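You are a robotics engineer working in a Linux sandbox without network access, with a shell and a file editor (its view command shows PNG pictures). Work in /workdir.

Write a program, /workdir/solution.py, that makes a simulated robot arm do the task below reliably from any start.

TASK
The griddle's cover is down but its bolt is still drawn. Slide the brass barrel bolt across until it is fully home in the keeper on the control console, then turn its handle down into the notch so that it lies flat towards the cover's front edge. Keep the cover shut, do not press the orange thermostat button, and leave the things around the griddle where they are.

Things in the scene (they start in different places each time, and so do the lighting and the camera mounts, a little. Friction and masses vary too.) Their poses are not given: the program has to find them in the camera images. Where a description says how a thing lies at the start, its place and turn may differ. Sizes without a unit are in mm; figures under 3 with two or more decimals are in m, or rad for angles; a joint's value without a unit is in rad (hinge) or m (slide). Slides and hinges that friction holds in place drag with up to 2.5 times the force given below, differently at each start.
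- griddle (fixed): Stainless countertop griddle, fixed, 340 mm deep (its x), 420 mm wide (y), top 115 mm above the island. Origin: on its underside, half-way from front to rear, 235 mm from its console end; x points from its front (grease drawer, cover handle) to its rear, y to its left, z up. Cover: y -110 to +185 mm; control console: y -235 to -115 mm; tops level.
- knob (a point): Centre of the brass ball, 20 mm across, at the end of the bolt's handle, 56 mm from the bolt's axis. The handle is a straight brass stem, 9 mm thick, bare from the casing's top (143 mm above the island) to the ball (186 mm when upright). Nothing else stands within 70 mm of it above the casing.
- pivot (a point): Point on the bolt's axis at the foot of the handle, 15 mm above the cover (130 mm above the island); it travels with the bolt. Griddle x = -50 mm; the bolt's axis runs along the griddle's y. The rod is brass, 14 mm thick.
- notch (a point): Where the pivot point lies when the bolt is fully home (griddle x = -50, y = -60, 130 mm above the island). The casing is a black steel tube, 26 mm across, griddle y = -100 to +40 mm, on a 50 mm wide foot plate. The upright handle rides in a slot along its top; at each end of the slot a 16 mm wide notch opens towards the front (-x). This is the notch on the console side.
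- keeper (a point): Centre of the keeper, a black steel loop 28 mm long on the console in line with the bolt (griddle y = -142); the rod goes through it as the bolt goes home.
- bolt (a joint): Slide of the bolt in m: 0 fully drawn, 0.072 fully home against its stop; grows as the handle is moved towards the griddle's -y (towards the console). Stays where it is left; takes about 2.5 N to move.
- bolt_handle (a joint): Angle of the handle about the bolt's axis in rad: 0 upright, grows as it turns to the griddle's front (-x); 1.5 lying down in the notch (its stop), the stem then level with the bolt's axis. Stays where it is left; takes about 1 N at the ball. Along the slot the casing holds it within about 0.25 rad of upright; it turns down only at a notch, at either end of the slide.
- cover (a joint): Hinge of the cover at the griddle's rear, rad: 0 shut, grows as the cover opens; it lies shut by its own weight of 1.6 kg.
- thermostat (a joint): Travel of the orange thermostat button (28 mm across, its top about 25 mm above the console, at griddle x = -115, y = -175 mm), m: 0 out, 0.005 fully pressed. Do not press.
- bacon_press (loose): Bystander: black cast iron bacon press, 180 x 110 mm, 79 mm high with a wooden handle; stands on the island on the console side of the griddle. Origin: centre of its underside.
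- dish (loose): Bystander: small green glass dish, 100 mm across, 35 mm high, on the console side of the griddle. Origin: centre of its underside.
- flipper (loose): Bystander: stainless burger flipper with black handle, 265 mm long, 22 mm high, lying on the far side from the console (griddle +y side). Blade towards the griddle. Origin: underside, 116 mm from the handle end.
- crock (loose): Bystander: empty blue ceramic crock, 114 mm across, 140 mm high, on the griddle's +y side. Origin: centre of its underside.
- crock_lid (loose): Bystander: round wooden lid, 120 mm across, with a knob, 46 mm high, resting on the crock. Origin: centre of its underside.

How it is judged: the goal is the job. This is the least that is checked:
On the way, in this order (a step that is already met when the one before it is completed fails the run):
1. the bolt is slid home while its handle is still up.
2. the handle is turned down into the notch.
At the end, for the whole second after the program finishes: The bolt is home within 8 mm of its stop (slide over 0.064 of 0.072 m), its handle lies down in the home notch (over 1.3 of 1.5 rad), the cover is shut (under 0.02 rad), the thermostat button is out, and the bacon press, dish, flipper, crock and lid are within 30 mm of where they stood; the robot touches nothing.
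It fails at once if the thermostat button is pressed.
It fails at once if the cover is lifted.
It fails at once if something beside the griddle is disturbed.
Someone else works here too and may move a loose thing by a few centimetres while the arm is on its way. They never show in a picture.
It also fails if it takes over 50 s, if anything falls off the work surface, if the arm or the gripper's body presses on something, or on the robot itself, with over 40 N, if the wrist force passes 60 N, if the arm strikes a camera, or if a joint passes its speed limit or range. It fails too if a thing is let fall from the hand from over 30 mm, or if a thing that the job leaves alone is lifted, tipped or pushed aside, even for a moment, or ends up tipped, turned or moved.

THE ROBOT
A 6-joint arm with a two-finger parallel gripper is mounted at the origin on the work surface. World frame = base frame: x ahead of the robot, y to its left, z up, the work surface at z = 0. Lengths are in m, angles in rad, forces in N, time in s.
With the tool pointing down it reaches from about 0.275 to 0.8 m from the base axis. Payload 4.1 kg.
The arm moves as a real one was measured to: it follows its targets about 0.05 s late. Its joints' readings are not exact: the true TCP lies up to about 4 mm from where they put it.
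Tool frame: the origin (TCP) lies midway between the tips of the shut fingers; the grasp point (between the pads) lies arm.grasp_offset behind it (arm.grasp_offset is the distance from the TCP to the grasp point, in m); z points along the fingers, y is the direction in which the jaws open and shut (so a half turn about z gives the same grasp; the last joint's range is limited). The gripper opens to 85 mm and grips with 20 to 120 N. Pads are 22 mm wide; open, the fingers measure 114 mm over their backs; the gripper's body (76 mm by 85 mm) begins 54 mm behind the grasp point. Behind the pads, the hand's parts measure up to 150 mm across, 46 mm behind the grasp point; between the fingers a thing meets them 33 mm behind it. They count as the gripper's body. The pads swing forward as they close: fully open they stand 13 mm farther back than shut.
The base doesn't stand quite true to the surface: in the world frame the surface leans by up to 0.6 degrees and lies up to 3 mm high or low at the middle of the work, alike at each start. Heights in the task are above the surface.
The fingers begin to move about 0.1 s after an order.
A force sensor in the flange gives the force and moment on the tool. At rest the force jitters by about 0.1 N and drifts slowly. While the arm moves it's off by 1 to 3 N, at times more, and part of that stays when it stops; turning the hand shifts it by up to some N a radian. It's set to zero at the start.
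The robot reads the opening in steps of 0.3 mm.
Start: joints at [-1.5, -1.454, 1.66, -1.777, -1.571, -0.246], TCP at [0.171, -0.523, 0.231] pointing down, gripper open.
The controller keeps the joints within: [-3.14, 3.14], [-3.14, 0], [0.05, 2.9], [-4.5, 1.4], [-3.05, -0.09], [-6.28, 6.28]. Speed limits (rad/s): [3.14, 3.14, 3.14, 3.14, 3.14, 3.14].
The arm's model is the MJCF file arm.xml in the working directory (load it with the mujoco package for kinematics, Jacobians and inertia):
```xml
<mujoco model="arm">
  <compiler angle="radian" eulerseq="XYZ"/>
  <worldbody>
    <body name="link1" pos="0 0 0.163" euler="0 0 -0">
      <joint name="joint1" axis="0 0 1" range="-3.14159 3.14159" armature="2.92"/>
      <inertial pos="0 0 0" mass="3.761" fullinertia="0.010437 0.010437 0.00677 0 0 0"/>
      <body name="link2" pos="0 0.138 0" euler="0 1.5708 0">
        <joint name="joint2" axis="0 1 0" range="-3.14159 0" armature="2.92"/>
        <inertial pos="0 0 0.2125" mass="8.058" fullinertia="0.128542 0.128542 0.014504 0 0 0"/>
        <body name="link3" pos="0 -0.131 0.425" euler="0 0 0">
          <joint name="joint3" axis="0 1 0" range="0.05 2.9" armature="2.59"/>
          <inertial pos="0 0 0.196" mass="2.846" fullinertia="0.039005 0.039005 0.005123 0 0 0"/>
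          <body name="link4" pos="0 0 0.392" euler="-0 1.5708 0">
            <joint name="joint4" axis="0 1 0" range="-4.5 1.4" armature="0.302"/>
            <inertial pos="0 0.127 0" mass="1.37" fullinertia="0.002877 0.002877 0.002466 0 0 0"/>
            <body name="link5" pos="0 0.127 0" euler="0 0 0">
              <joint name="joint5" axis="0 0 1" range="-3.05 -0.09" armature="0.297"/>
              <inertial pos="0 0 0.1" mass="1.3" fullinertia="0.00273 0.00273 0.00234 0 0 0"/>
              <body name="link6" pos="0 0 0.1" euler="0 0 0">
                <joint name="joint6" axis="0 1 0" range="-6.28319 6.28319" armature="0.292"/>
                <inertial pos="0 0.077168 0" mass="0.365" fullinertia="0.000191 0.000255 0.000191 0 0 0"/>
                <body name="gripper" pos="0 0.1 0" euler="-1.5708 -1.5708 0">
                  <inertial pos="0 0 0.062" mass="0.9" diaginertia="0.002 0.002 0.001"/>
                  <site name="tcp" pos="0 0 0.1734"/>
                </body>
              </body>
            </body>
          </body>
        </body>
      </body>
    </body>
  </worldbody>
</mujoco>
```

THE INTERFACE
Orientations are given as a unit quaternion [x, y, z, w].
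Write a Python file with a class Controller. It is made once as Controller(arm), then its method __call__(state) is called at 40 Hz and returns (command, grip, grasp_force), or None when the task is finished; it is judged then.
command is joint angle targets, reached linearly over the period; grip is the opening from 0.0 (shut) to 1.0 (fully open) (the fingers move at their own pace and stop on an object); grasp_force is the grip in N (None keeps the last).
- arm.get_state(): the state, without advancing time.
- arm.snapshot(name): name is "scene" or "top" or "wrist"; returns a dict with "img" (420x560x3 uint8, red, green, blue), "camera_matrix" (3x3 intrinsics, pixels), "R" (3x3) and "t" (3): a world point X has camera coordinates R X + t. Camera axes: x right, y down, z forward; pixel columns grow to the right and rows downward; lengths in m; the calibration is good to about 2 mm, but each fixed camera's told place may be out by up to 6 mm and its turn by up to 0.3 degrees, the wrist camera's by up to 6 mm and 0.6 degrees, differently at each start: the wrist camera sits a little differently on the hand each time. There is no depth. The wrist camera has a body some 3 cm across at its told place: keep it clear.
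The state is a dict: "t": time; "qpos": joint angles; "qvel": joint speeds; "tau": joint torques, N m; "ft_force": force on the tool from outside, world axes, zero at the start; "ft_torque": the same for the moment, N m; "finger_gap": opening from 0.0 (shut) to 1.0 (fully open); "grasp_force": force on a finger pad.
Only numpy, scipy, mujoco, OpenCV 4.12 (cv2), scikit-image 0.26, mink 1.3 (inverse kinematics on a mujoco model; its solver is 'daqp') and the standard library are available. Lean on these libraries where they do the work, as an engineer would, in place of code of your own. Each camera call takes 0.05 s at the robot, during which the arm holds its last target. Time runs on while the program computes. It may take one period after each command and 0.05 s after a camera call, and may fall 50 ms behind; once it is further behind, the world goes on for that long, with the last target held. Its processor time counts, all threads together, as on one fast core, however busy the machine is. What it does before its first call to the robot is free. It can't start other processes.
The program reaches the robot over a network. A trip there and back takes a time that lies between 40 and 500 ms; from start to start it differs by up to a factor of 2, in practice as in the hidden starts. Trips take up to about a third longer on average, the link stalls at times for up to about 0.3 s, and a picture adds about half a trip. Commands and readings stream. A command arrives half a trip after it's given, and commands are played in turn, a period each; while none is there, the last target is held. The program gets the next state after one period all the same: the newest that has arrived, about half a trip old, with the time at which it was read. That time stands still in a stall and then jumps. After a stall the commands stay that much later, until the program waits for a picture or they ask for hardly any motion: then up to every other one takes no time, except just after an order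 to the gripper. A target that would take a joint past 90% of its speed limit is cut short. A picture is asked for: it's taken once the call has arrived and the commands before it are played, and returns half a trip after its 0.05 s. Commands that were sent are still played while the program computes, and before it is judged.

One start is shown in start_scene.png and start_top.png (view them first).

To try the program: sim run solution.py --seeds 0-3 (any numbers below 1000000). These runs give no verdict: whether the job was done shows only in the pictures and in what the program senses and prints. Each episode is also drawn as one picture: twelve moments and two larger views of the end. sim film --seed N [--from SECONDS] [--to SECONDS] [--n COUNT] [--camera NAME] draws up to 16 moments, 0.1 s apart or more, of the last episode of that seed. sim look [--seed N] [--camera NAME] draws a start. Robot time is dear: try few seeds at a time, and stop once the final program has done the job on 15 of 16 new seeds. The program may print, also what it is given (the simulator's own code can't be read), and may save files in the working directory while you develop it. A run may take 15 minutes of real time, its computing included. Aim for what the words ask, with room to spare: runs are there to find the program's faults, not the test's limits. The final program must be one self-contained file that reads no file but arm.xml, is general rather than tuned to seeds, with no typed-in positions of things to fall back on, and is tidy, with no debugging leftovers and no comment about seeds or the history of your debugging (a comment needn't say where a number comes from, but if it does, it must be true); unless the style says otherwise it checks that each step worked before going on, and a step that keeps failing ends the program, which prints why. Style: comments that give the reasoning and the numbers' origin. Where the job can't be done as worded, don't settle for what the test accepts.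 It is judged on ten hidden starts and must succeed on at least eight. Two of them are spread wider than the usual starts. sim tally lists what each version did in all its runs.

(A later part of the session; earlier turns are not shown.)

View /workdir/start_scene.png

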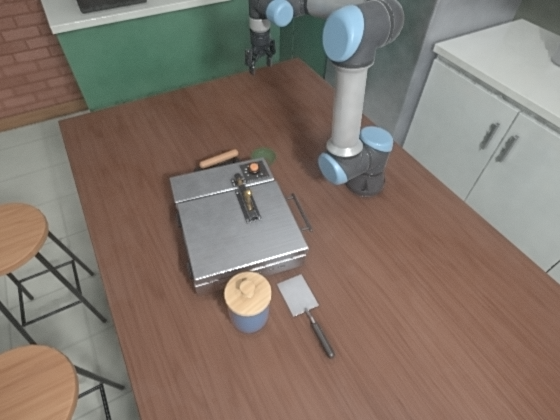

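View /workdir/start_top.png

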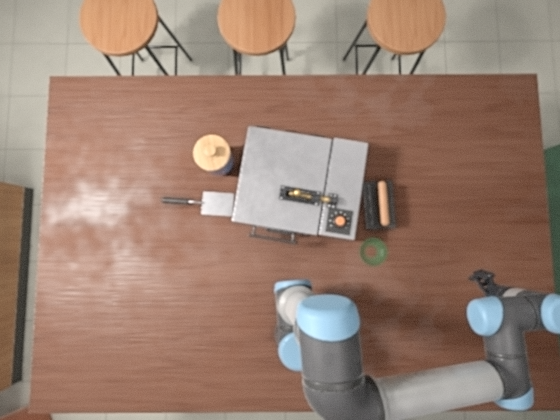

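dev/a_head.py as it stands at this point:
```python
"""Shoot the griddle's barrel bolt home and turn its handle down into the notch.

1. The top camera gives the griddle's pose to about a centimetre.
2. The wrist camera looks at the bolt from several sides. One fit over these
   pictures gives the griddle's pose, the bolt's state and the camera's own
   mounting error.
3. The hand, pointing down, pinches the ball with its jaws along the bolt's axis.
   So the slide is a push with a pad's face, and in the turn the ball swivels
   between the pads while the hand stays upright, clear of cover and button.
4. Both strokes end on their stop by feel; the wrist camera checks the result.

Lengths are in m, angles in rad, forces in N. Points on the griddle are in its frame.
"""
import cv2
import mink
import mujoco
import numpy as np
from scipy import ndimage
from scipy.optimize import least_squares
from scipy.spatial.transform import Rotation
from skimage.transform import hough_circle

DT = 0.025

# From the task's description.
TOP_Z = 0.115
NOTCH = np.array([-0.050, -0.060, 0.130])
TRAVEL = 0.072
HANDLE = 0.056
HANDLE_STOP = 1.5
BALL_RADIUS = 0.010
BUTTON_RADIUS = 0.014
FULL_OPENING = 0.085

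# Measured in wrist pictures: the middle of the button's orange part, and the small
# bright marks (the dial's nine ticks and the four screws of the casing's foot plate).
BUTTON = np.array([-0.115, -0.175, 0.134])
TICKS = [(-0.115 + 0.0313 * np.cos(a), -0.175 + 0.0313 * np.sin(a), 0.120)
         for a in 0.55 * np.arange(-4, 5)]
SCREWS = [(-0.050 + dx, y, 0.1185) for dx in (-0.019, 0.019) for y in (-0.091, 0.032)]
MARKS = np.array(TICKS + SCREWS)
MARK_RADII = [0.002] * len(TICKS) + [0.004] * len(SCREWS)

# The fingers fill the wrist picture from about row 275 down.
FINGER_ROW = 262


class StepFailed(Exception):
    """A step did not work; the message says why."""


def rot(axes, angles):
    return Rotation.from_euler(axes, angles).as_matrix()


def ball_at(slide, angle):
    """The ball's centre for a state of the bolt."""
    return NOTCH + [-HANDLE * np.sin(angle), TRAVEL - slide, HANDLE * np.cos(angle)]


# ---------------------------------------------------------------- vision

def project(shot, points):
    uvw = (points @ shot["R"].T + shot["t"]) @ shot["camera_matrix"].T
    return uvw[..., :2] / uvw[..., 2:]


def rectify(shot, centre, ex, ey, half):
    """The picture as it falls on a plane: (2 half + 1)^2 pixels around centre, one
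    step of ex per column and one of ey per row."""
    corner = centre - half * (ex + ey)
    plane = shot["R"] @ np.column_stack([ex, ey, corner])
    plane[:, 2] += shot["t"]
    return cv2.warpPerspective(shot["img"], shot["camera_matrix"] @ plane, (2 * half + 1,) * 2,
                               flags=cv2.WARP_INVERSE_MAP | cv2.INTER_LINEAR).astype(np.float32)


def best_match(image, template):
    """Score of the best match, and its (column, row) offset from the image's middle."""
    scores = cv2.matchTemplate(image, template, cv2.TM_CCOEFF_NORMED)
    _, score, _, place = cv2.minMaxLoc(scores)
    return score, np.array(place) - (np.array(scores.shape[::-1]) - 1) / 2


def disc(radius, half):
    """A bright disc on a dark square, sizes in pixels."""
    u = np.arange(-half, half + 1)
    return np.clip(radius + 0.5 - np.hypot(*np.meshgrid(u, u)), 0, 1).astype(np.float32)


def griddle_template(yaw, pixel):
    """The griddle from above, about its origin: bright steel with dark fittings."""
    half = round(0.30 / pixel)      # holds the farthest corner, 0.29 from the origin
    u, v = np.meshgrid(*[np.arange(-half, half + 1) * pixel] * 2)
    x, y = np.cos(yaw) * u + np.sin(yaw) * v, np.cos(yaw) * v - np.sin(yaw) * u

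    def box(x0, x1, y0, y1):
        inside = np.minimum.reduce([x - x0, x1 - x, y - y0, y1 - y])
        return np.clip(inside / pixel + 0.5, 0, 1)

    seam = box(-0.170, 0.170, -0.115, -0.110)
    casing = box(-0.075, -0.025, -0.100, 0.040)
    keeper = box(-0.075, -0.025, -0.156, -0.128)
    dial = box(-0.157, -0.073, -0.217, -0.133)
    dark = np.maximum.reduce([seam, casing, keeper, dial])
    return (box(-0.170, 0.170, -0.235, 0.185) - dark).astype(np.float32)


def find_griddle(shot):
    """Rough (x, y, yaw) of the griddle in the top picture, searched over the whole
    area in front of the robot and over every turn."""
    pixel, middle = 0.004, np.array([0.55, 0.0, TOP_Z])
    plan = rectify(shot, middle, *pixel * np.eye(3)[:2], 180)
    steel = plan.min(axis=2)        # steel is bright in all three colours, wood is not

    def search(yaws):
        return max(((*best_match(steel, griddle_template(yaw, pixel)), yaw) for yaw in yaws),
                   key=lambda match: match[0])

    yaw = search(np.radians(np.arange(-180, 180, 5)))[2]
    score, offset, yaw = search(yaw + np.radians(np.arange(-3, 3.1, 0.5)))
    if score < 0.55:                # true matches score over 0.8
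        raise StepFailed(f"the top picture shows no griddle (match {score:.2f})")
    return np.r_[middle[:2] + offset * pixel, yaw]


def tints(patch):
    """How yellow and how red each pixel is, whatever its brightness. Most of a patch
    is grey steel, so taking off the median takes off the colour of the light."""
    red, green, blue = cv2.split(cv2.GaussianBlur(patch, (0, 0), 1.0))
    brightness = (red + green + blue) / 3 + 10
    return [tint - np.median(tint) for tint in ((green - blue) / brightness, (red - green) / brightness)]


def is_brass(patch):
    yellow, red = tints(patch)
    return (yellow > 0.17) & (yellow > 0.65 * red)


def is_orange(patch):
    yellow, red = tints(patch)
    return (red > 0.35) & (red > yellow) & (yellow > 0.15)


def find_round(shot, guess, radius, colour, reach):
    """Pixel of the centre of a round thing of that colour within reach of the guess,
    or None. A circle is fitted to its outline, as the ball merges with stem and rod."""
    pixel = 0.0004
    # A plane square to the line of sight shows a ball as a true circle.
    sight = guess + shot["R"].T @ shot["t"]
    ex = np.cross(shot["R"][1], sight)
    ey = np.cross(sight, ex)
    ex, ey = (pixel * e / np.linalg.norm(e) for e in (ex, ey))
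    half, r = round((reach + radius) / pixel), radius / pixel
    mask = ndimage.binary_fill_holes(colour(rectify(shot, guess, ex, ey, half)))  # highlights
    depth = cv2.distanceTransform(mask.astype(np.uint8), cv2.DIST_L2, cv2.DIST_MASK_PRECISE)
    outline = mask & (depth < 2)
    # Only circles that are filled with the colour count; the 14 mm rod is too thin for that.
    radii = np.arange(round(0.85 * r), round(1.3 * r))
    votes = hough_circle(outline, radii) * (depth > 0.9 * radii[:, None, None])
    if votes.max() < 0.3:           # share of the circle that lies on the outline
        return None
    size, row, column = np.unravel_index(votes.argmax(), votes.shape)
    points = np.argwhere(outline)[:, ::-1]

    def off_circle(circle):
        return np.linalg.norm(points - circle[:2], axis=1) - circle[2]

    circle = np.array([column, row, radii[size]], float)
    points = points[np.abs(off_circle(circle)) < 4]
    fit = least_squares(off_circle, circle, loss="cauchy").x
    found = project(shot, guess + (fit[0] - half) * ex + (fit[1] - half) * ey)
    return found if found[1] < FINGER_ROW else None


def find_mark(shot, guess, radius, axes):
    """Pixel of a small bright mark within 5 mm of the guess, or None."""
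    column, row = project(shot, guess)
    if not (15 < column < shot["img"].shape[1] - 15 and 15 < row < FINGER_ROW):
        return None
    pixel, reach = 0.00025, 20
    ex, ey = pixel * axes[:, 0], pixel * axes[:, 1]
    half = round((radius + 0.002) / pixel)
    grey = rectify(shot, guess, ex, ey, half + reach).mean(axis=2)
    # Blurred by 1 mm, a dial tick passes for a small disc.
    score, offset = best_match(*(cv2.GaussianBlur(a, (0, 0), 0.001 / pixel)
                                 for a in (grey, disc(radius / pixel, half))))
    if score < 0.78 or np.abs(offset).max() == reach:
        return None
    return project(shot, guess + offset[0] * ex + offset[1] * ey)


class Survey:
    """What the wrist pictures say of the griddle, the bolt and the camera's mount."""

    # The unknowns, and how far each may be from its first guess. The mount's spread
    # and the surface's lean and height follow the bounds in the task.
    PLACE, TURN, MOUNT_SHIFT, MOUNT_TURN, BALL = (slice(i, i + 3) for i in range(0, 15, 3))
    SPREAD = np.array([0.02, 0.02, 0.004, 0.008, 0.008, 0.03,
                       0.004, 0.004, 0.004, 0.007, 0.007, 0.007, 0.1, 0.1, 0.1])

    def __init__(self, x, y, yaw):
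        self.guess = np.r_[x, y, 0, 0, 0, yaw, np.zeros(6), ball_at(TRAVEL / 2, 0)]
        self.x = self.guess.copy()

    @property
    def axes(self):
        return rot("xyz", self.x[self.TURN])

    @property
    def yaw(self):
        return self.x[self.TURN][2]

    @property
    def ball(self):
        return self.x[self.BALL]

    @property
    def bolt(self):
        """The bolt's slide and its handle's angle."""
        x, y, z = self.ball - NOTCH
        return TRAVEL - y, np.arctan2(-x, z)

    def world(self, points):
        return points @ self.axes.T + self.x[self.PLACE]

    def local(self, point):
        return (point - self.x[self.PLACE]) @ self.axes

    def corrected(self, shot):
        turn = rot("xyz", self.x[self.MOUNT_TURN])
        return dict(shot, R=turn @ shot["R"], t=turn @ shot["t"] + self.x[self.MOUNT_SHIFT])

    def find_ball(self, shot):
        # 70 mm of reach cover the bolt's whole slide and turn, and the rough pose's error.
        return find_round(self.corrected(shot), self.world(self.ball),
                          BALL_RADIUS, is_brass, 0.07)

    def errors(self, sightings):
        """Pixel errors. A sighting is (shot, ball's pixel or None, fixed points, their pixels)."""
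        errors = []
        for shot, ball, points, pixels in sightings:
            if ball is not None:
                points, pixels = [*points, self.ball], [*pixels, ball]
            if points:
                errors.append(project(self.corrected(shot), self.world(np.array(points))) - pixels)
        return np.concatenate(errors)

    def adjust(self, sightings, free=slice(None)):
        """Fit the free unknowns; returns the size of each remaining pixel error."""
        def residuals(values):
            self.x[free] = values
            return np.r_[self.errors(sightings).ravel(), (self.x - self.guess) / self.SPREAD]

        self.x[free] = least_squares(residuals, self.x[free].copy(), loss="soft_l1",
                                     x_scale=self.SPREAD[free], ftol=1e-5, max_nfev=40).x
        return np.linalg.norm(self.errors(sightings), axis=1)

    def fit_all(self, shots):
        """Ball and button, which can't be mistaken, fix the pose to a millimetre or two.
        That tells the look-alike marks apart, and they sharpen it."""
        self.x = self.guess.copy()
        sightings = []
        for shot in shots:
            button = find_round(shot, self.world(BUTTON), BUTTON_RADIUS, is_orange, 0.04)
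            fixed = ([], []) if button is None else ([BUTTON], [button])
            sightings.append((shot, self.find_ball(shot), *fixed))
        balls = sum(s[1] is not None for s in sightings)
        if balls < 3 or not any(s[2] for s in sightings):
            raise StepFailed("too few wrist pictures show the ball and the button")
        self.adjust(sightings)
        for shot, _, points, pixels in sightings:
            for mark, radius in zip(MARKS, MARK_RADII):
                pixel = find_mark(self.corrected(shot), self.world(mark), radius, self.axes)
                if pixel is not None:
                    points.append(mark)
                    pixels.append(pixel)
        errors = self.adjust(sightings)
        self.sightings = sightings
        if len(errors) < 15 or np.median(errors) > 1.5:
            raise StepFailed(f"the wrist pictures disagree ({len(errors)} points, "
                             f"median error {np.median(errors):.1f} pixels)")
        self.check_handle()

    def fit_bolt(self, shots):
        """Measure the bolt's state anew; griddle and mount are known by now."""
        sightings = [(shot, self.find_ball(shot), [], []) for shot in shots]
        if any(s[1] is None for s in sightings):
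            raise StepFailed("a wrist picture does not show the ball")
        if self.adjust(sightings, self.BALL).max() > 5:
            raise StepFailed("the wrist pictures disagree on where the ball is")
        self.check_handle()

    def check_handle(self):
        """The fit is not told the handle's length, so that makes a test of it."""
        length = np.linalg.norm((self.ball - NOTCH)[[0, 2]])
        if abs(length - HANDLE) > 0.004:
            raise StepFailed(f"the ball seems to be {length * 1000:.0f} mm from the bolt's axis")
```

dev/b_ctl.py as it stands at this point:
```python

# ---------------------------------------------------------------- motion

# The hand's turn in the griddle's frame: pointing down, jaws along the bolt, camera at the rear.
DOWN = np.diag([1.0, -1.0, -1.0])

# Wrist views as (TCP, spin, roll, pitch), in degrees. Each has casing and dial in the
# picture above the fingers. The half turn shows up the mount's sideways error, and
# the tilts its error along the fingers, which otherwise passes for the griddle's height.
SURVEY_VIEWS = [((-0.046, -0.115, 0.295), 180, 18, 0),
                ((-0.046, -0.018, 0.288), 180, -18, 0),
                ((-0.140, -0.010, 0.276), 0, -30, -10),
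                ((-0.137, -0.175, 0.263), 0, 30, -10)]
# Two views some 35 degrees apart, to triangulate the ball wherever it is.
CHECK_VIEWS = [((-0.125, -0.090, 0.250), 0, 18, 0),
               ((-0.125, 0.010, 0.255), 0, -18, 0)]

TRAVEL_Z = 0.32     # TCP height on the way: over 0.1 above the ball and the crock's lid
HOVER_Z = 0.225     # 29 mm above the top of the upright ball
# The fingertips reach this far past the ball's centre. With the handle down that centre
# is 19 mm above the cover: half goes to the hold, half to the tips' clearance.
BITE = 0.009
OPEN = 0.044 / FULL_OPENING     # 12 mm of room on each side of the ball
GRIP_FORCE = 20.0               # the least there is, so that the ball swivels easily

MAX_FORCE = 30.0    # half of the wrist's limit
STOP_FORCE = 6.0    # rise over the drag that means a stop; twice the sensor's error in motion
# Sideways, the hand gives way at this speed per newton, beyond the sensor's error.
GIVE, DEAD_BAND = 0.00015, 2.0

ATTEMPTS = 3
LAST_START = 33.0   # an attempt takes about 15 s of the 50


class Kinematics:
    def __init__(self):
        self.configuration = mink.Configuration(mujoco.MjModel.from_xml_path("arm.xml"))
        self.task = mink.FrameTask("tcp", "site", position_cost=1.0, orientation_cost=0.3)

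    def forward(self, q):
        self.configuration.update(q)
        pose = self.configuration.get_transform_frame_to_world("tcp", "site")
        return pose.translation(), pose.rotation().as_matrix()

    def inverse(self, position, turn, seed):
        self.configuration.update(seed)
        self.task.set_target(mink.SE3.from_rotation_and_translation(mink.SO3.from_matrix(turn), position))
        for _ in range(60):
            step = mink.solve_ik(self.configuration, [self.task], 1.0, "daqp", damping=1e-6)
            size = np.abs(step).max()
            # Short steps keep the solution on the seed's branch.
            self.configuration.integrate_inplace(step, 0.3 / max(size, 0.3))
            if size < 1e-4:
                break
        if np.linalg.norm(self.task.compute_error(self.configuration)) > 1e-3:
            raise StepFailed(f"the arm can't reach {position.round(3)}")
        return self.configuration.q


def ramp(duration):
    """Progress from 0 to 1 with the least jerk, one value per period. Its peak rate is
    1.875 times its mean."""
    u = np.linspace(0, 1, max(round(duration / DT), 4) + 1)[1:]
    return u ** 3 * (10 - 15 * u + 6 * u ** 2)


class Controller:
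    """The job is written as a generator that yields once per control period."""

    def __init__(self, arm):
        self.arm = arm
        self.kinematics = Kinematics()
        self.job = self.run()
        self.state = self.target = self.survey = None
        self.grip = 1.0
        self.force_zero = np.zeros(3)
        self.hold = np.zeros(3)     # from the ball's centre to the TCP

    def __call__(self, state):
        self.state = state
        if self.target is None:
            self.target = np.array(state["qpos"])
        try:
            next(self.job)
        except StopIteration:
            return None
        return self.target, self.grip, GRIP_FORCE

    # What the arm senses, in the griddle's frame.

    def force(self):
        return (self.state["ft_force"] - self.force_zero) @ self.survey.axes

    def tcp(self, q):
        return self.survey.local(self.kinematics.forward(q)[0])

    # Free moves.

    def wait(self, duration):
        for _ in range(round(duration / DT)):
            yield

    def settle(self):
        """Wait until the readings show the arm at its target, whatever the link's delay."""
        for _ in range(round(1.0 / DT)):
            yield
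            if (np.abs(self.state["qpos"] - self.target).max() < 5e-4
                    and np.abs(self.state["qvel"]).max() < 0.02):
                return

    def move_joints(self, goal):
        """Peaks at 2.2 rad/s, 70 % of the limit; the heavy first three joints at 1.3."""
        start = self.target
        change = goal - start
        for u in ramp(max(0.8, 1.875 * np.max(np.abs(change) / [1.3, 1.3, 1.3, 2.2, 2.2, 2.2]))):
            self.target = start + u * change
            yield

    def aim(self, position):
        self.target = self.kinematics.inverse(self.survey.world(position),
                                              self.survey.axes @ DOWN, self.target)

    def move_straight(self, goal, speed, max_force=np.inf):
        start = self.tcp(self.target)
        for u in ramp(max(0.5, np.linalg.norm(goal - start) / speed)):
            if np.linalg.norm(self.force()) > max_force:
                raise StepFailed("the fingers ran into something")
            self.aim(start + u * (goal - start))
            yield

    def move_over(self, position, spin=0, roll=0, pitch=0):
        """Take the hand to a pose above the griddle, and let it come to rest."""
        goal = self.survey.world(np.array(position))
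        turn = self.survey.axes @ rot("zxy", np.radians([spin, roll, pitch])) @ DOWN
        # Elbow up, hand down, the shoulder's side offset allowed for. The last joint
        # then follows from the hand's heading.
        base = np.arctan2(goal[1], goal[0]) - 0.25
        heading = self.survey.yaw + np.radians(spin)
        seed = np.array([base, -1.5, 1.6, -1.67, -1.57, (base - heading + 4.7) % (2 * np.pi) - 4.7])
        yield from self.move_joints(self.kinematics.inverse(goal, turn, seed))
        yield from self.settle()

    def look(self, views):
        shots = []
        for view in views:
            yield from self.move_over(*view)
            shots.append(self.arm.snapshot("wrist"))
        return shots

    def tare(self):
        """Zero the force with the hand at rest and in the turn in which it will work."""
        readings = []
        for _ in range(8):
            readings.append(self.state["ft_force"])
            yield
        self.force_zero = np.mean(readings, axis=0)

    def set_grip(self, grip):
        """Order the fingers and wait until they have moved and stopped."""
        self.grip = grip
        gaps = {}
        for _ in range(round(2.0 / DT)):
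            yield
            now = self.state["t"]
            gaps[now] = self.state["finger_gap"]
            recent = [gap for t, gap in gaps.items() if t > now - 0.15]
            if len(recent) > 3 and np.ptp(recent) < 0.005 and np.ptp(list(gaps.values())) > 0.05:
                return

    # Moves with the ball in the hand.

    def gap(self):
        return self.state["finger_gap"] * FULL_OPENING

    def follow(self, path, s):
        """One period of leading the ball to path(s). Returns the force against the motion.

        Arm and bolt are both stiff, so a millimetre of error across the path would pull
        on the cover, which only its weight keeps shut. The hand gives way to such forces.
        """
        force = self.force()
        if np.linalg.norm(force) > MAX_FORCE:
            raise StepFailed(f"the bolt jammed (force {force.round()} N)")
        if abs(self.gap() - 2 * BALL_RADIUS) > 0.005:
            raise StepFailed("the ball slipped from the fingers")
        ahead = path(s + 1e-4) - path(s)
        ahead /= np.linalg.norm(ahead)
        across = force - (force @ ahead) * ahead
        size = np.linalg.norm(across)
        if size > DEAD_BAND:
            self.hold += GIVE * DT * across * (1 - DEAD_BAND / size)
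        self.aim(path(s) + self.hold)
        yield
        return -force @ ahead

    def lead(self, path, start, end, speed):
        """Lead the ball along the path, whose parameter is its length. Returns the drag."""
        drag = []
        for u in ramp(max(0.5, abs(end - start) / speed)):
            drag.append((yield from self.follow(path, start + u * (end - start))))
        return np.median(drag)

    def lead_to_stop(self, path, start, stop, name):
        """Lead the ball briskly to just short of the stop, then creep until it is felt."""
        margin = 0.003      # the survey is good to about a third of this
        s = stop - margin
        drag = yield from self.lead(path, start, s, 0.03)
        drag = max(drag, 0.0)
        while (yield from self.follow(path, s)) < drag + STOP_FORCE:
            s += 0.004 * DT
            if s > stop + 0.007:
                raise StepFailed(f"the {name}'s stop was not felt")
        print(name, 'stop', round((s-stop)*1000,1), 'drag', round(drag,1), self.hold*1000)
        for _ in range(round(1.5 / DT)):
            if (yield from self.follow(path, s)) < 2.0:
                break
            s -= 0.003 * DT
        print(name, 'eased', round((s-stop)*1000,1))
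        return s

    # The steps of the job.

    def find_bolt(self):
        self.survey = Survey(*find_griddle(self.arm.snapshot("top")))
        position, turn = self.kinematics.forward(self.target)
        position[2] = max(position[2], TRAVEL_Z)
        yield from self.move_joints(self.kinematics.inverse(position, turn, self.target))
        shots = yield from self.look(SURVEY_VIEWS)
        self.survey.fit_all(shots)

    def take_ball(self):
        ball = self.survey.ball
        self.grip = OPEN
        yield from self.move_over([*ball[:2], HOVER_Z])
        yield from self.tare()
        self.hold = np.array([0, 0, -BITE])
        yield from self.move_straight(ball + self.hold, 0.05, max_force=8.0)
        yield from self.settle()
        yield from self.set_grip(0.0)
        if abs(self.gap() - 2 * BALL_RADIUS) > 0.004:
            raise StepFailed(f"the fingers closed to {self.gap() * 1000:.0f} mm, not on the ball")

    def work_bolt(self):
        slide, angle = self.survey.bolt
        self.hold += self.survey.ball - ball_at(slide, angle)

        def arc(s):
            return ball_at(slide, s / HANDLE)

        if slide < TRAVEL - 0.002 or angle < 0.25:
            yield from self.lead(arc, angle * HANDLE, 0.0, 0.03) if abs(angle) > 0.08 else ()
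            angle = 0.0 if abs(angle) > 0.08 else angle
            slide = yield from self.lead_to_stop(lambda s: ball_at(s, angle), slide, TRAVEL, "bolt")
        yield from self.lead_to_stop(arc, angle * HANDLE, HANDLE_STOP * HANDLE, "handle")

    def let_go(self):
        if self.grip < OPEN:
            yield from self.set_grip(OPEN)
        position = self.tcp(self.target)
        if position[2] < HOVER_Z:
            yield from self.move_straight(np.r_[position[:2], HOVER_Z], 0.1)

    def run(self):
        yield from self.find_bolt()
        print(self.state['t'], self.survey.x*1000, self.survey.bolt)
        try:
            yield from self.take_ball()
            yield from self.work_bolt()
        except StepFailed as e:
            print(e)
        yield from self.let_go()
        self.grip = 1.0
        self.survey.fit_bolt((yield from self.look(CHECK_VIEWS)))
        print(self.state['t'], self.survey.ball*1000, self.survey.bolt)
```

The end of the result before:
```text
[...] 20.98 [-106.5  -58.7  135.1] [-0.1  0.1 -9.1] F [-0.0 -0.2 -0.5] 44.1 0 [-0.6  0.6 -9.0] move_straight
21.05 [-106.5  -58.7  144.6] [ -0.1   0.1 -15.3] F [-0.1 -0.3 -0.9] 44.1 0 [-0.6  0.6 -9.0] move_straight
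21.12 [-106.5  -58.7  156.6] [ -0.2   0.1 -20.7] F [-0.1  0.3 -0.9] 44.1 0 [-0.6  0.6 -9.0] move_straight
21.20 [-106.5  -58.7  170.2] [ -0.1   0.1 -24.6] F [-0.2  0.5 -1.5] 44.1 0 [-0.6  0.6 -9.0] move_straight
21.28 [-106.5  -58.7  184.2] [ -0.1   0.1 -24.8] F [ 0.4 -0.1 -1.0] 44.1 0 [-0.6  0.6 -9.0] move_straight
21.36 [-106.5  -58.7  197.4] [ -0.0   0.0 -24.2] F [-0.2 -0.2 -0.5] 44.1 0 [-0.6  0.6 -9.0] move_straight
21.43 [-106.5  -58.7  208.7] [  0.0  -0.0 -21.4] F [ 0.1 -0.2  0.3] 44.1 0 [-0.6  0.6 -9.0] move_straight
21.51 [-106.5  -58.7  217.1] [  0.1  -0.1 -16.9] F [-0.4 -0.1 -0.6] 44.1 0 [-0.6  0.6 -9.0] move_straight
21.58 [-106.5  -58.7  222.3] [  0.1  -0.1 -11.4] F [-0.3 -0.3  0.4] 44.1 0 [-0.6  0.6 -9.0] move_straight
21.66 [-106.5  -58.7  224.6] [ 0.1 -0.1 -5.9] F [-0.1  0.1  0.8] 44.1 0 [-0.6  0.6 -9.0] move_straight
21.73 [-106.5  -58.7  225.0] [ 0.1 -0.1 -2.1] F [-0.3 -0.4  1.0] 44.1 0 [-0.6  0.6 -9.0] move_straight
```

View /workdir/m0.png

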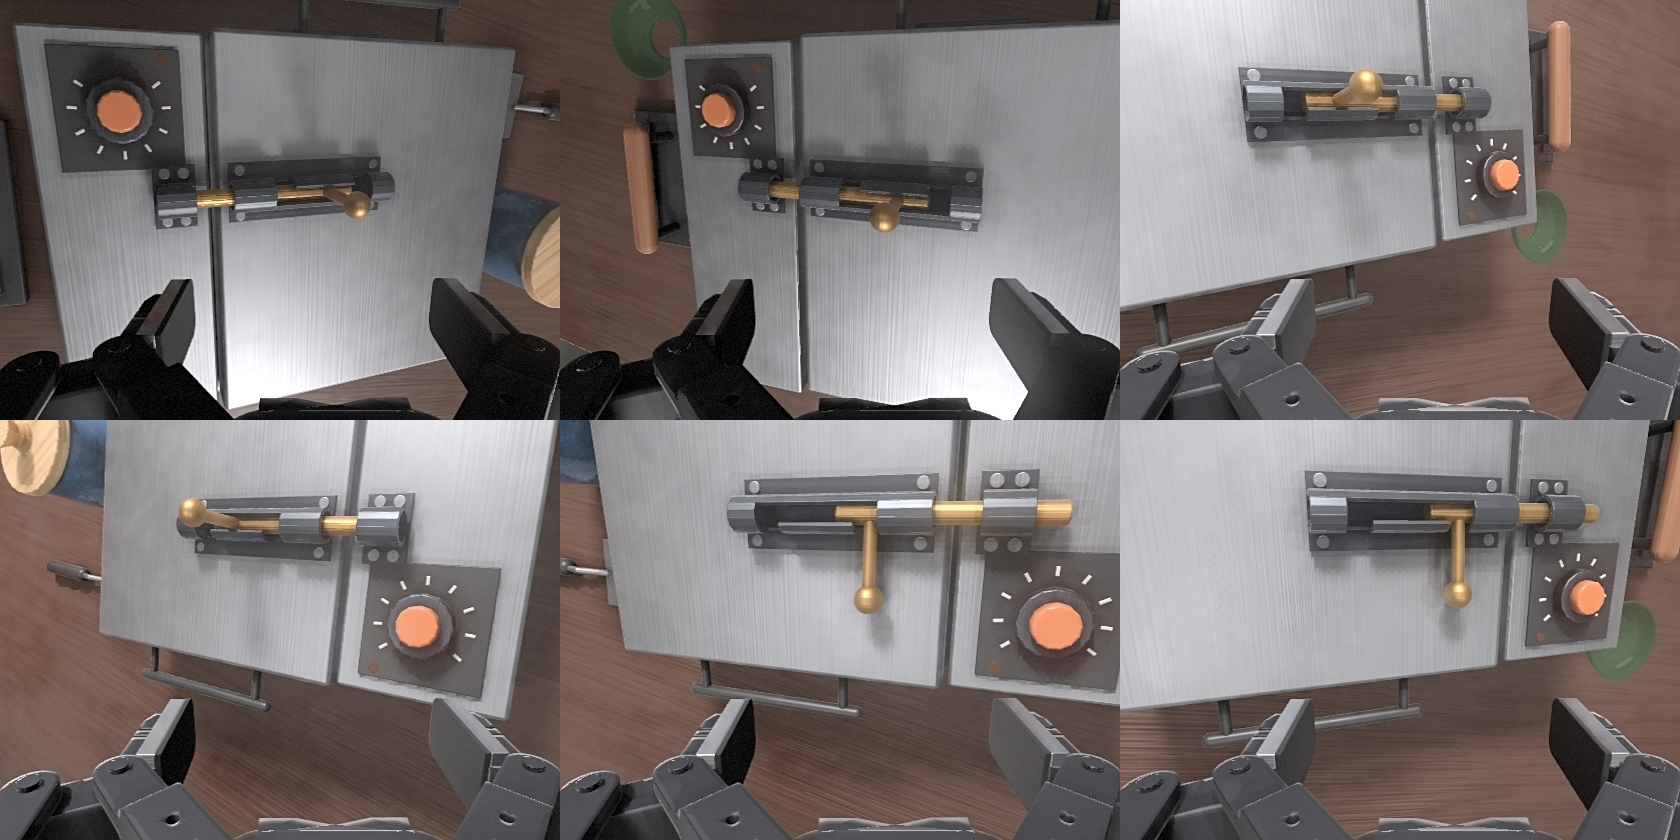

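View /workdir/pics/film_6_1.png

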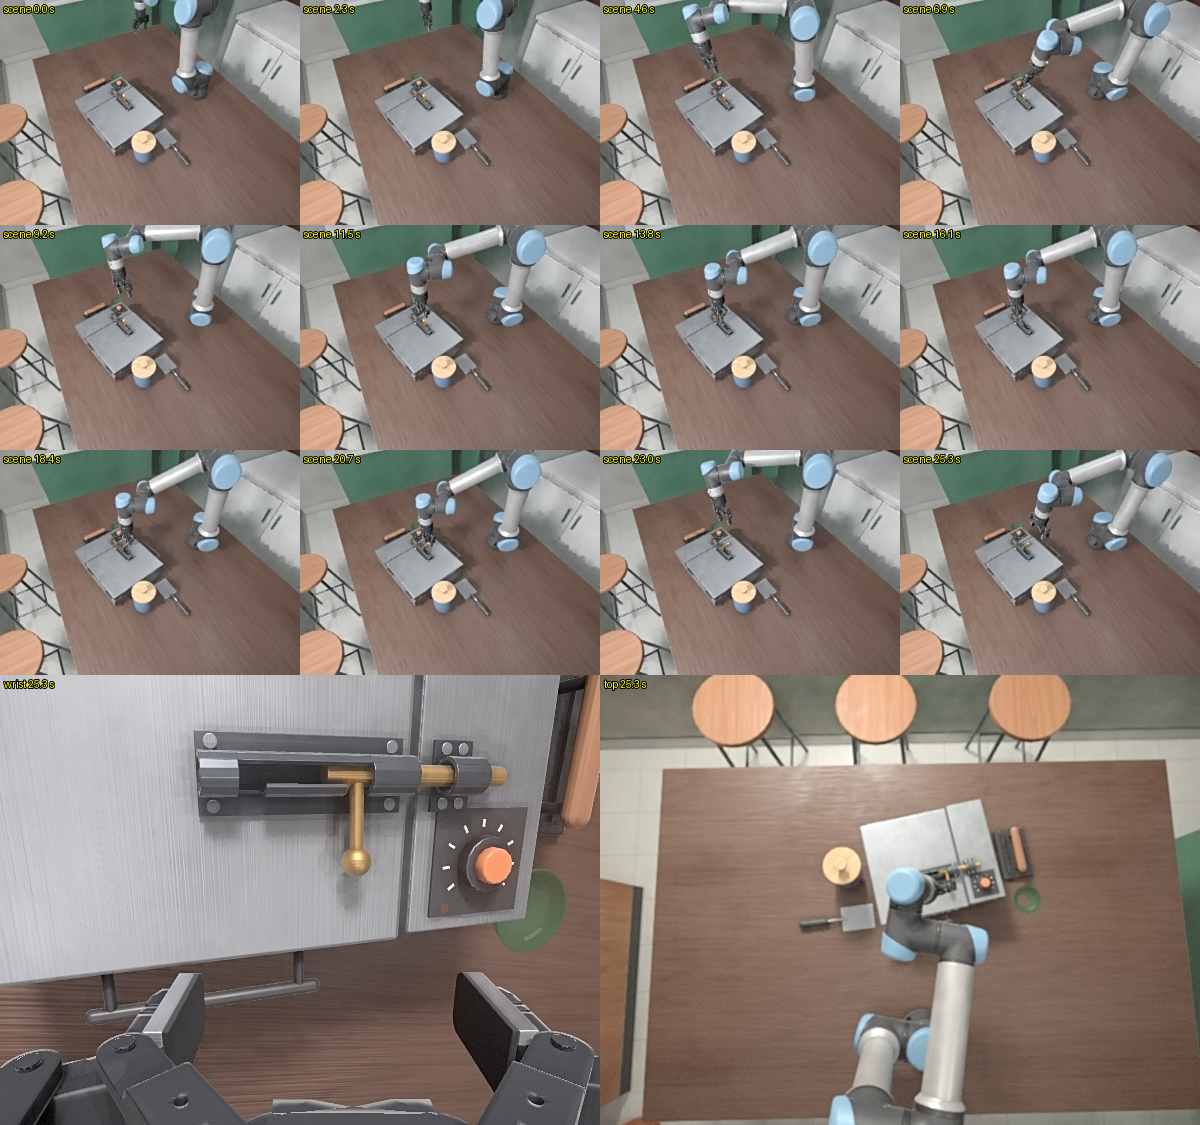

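```bash
cd /workdir; python3 - <<'E'
s=open('dev/a_head.py').read()
s=s.replace('''def find_round(shot, guess, radius, colour, reach):
    """Pixel of the centre of a round thing of that colour within reach of the guess,
    or None. A circle is fitted to its outline, as the ball merges with stem and rod."""
''','''def find_round(shot, guess, radius, colour, reach):
    """A round thing of that colour within reach of the guess: the share of its outline
    that is a circle, and the pixel of its centre; (0, None) if there is none. A centroid
    would not do, as the ball merges with the stem and the rod."""
''')
s=s.replace('''    if votes.max() < 0.3:           # share of the circle that lies on the outline
        return None
''','''    if votes.max() < 0.3:
        return 0, None
''').replace("    return found if found[1] < FINGER_ROW else None","    return (votes.max(), found) if found[1] < FINGER_ROW else (0, None)")
a=s.index("        # 70 mm of reach"); b=s.index("    def errors")
s=s[:a]+'''        """The ball's pixel or None. Its size in the picture depends on the handle's angle, so
        three are tried; 65 mm of reach cover half the slide and the rough pose's error."""
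        finds = [find_round(self.corrected(shot), self.world(ball_at(TRAVEL / 2, angle)),
                            BALL_RADIUS, is_brass, 0.065)
                 for angle in np.linspace(0, HANDLE_STOP, 3)]
        return max(finds, key=lambda find: find[0])[1]

'''+s[b:]
s=s.replace("            button = find_round(","            _, button = find_round(").replace("        self.sightings = sightings\n","")
open('dev/a_head.py','w').write(s)

s=open('dev/b_ctl.py').read()
a=s.index("MAX_FORCE ="); b=s.index("class Kinematics")
s=s[:a]+'''MAX_FORCE = 30.0    # half of the wrist's limit
BUMP_FORCE = 10.0   # where nothing should be touched: over three times the sensor's usual error
STOP_FORCE = 11.0   # a stop: more than the bolt's worst drag (6.3) plus the sensor's error (3)
REST_FORCE = 4.0    # what is left pressing on a stop after easing off
# Stops were measured to give by about 1 mm per 7 N, and the force is known about 0.2 s
# late. So at this speed it overshoots by some 6 N.
CREEP = 0.004
# Across its path the hand gives way at this speed per newton, beyond the sensor's error.
# With that stiffness and delay the loop's gain is 0.2, so it does not ring.
GIVE, DEAD_BAND = 0.00015, 2.0

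ATTEMPTS = 3
LAST_START = 32.0   # an attempt takes about 16 s of the 50


'''+s[b:]
s=s.replace('''        self.grip = 1.0
        self.force_zero''','''        self.stalled = False
        self.grip = 1.0
        self.force_zero''').replace('''        self.state = state
        if self.target is None:
            self.target = np.array(state["qpos"])
''','''        if self.state is None:
            self.target = np.array(state["qpos"])
        else:
            self.stalled = state["t"] <= self.state["t"]
        self.state = state
''')
a=s.index("    def wait("); b=s.index("    def settle"); s=s[:a]+s[b:]
a=s.index("    def gap("); b=s.index("    def follow"); gap=s[a:b]; s=s[:a]+s[b:]
s=s.replace("    # Free moves.",gap+"    # Free moves.")
s=s.replace("# What the arm senses, in the griddle's frame.","# What the arm senses; vectors are in the griddle's frame.")
s=s.replace('''    def look(self, views):
        shots = []
        for view in views:
            yield from self.move_over(*view)
''','''    def look(self, views, attempt):
        """Wrist pictures; from higher up at each new attempt, which moves glare and shadow."""
        self.grip = 1.0
        shots = []
        for position, *angles in views:
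            yield from self.move_over(np.add(position, [0, 0, 0.02 * attempt]), *angles)
''')
s=s.replace('''        if abs(self.gap() - 2 * BALL_RADIUS) > 0.005:
''','''        if not self.holds_ball():
''').replace('''    def gap(self):
        return self.state["finger_gap"] * FULL_OPENING
''','''    def holds_ball(self):
        """On the 20 mm ball the opening reads about 18 mm, on the stem it would be half that."""
        return abs(self.state["finger_gap"] * FULL_OPENING - 2 * BALL_RADIUS) < 0.005
''')
a=s.index("    def lead(")
s=s[:a]+'''    def lead(self, path, start, end):
        """Lead the ball along the path, whose parameter is its length, at a mean 30 mm/s."""
        for u in ramp(max(0.3, abs(end - start) / 0.03)):
            yield from self.follow(path, start + u * (end - start))

    def lead_to_stop(self, path, start, stop, name):
        """Lead the ball to just short of where the stop should be, creep on until it is felt,
        and ease off. Returns where the ball is along the path."""
        s = max(start, stop - 0.003)    # the survey is good to about 1 mm
        yield from self.lead(path, start, s)
        while (yield from self.follow(path, s)) < STOP_FORCE:
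            if s > stop + 0.007:
                raise StepFailed(f"the {name}'s stop was not felt")
            if not self.stalled:        # never creep blind
                s += CREEP * DT
        for _ in range(round(1.0 / DT)):
            if (yield from self.follow(path, s)) < REST_FORCE:
                break
            if not self.stalled:
                s -= CREEP / 2 * DT
        return s

    # Handling the bolt.

    def take_ball(self):
        ball = self.survey.ball
        self.grip = OPEN
        self.hold = ball - ball_at(*self.survey.bolt) - [0, 0, BITE]
        yield from self.move_over([*ball[:2], HOVER_Z])
        yield from self.tare()
        yield from self.move_straight(ball - [0, 0, BITE], 0.05, BUMP_FORCE)
        yield from self.settle()
        yield from self.set_grip(0.0)
        if not self.holds_ball():
            raise StepFailed("the fingers did not close on the ball")

    def slide_and_turn(self):
        slide, angle = self.survey.bolt

        def arc(s):
            return ball_at(slide, s / HANDLE)

        # The slot holds the handle within 0.25 rad. If it is down further than that at the
        # home end, it is in the right notch already and only needs turning.
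        if angle < 0.3 or slide < TRAVEL - 0.004:
            yield from self.lead(arc, angle * HANDLE, 0.0)
            angle = 0.0
            slide = yield from self.lead_to_stop(lambda s: ball_at(s, 0.0), slide, TRAVEL, "bolt")
        yield from self.lead_to_stop(arc, angle * HANDLE, HANDLE_STOP * HANDLE, "handle")

    def let_go(self):
        if self.grip < OPEN:
            yield from self.set_grip(OPEN)
        yield from self.move_straight(np.r_[self.tcp(self.target)[:2], HOVER_Z], 0.1)

    # The steps of the job. Each checks its result, and raises StepFailed if it is wrong.

    def find_roughly(self, attempt):
        """Done where the arm starts, out of the top camera's way; then up to travel height."""
        self.survey = Survey(*find_griddle(self.arm.snapshot("top")))
        position, turn = self.kinematics.forward(self.target)
        position[2] = max(position[2], TRAVEL_Z)
        yield from self.move_joints(self.kinematics.inverse(position, turn, self.target))

    def find_closely(self, attempt):
        self.survey.fit_all((yield from self.look(SURVEY_VIEWS, attempt)))

    def inspect_bolt(self, attempt):
        self.survey.fit_bolt((yield from self.look(CHECK_VIEWS, attempt)))

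    def lock_bolt(self, attempt):
        try:
            yield from self.take_ball()
            yield from self.slide_and_turn()
        except StepFailed as failure:
            print(f"Letting go: {failure}.")
        yield from self.let_go()
        yield from self.persist(self.inspect_bolt)
        slide, angle = self.survey.bolt
        seen = f"the bolt is at {slide * 1000:.1f} mm and its handle at {angle:.2f} rad"
        # Half of what the task allows, to leave room for the measurement's error.
        if slide < TRAVEL - 0.004 or angle < HANDLE_STOP - 0.1:
            raise StepFailed(seen)
        print(f"Done: {seen}.")

    def persist(self, step):
        """Repeat a step until it works, within the attempts and the time there are."""
        for attempt in range(ATTEMPTS):
            try:
                return (yield from step(attempt))
            except StepFailed as failure:
                reason = f"{step.__name__} failed: {failure}"
            if attempt == ATTEMPTS - 1 or self.state["t"] > LAST_START:
                raise GivingUp(reason)
            print(f"Trying again, {reason}.")

    def run(self):
        try:
            for step in (self.find_roughly, self.find_closely, self.lock_bolt):
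                yield from self.persist(step)
        except GivingUp as reason:
            print(f"Giving up, {reason}.")
'''
open('dev/b_ctl.py','w').write(s)
s=open('dev/a_head.py').read()
s=s.replace('''def rot(axes''','''class GivingUp(Exception):
    """A step keeps failing, which ends the program."""


def rot(axes''')
open('dev/a_head.py','w').write(s)
E
cat dev/a_head.py dev/b_ctl.py > solution.py
for s in $(seq 10 29); do sim look --seed $s --camera top; done > looks.txt
cat > dev/t6.py <<'E'
import sys; sys.path.insert(0,'.')
import solution as so
from solution import *
import pickle,time
np.set_printoptions(precision=2,suppress=True,linewidth=200)
D=pickle.load(open('data/b_562_-4.pkl','rb'))['D']
t=time.time();S=Survey(*find_griddle(D[0]));print(time.time()-t); S.fit_all(D[1:5]); print(S.x*1e3,time.time()-t); S.fit_bolt(D[5:]); print(S.ball*1e3,S.bolt,time.time()-t)
bm=so.best_match; sc=[]
def spy(i,t): r=bm(i,t); sc.append(r[0]); return r
so.best_match=spy
for l in open('looks.txt'):
    sc.clear(); g=find_griddle(dict(D[0],img=cv2.imread(l.split()[-1])[...,::-1].copy())); a=np.array(sc[:72]); k=a.argmax(); print(g,round(max(sc),2),np.roll(a,-k)[9:-8].max().round(2))
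so.best_match=bm
# clearance and joint ranges of the free moves
class A: pass
lo=np.full(6,9.);hi=-lo; worst=9; Tm=0
for x in (.40,.52,.68):
  for y in (-.2,0,.2):
    for yaw in (-.8,0,.8):
        c=Controller(A()); c.survey=Survey(x,y,yaw); c.target=np.array([-1.5,-1.454,1.66,-1.777,-1.571,-.246]); p,R=c.kinematics.forward(c.target); p[2]=TRAVEL_Z; c.target=c.kinematics.inverse(p,R,c.target); n=0; zmin=9
        try:
          for v in SURVEY_VIEWS+[((-.05,.012,HOVER_Z),),((-.106,-.06,HOVER_Z),)]+CHECK_VIEWS:
            c.state=dict(qpos=c.target,qvel=np.zeros(6))
            for _ in c.move_over(*v):
                c.state=dict(qpos=c.target,qvel=np.zeros(6)); n+=1
                p,R=c.kinematics.forward(c.target); zmin=min(zmin,*[(p+R@[a,b,z])[2] for a in(-.011,.011) for b,z in((.057,-.013),(-.057,-.013),(.03,0),(-.03,0))]); lo=np.minimum(lo,c.target);hi=np.maximum(hi,c.target)
        except StepFailed as e: print(x,y,yaw,e)
        worst=min(worst,zmin); Tm=max(Tm,n*DT)
print(lo,hi,worst,Tm)
E
python3 dev/t6.py
```

```text
0.16442275047302246
[571.69 -18.1   -1.48  -6.89  -0.22 212.29  -4.61   4.65   0.01  -1.87  -1.89   2.32 -50.33 -19.7  185.7 ] 0.49234604835510254
[-104.48  -59.66  134.62] (np.float64(0.07165755492738929), np.float64(1.4861698748228946)) 0.5934581756591797
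[0.62 0.01 0.08] 0.86 0.75
[ 0.53 -0.1  -0.29] 0.86 0.74
[0.55 0.06 0.03] 0.85 0.68
[0.53 0.21 0.24] 0.84 0.65
[0.51 0.09 0.58] 0.86 0.67
[ 0.57  0.15 -0.19] 0.85 0.71
[0.47 0.04 0.15] 0.86 0.69
[ 0.58 -0.05 -0.02] 0.84 0.71
[ 0.58  0.09 -0.16] 0.8 0.7
[0.5  0.19 0.22] 0.77 0.64
[0.52 0.06 0.23] 0.88 0.72
[0.54 0.18 0.16] 0.81 0.7
[ 0.49 -0.06  0.24] 0.86 0.73
[ 0.57 -0.07 -0.48] 0.84 0.7
[0.51 0.06 0.02] 0.84 0.74
[ 0.55 -0.16 -0.03] 0.85 0.74
[ 0.51 -0.06 -0.02] 0.83 0.72
[ 0.53 -0.15 -0.37] 0.87 0.73
[0.54 0.19 0.19] 0.81 0.68
[0.49 0.12 0.48] 0.82 0.65
0.4 0 -0.8 the arm can't reach [ 0.18 -0.02  0.26]
0.4 0.2 -0.8 the arm can't reach [0.18 0.18 0.26]
0.52 -0.2 0.8 the arm can't reach [ 0.55 -0.42  0.26]
0.68 -0.2 0.8 the arm can't reach [ 0.73 -0.31  0.29]
0.68 0 0.8 the arm can't reach [ 0.73 -0.11  0.29]
[-1.87 -2.52  0.4  -2.38 -2.12 -4.66] [ 0.63 -0.74  2.4  -0.91 -1.02  1.52] 0.2223821830962409 14.175
```

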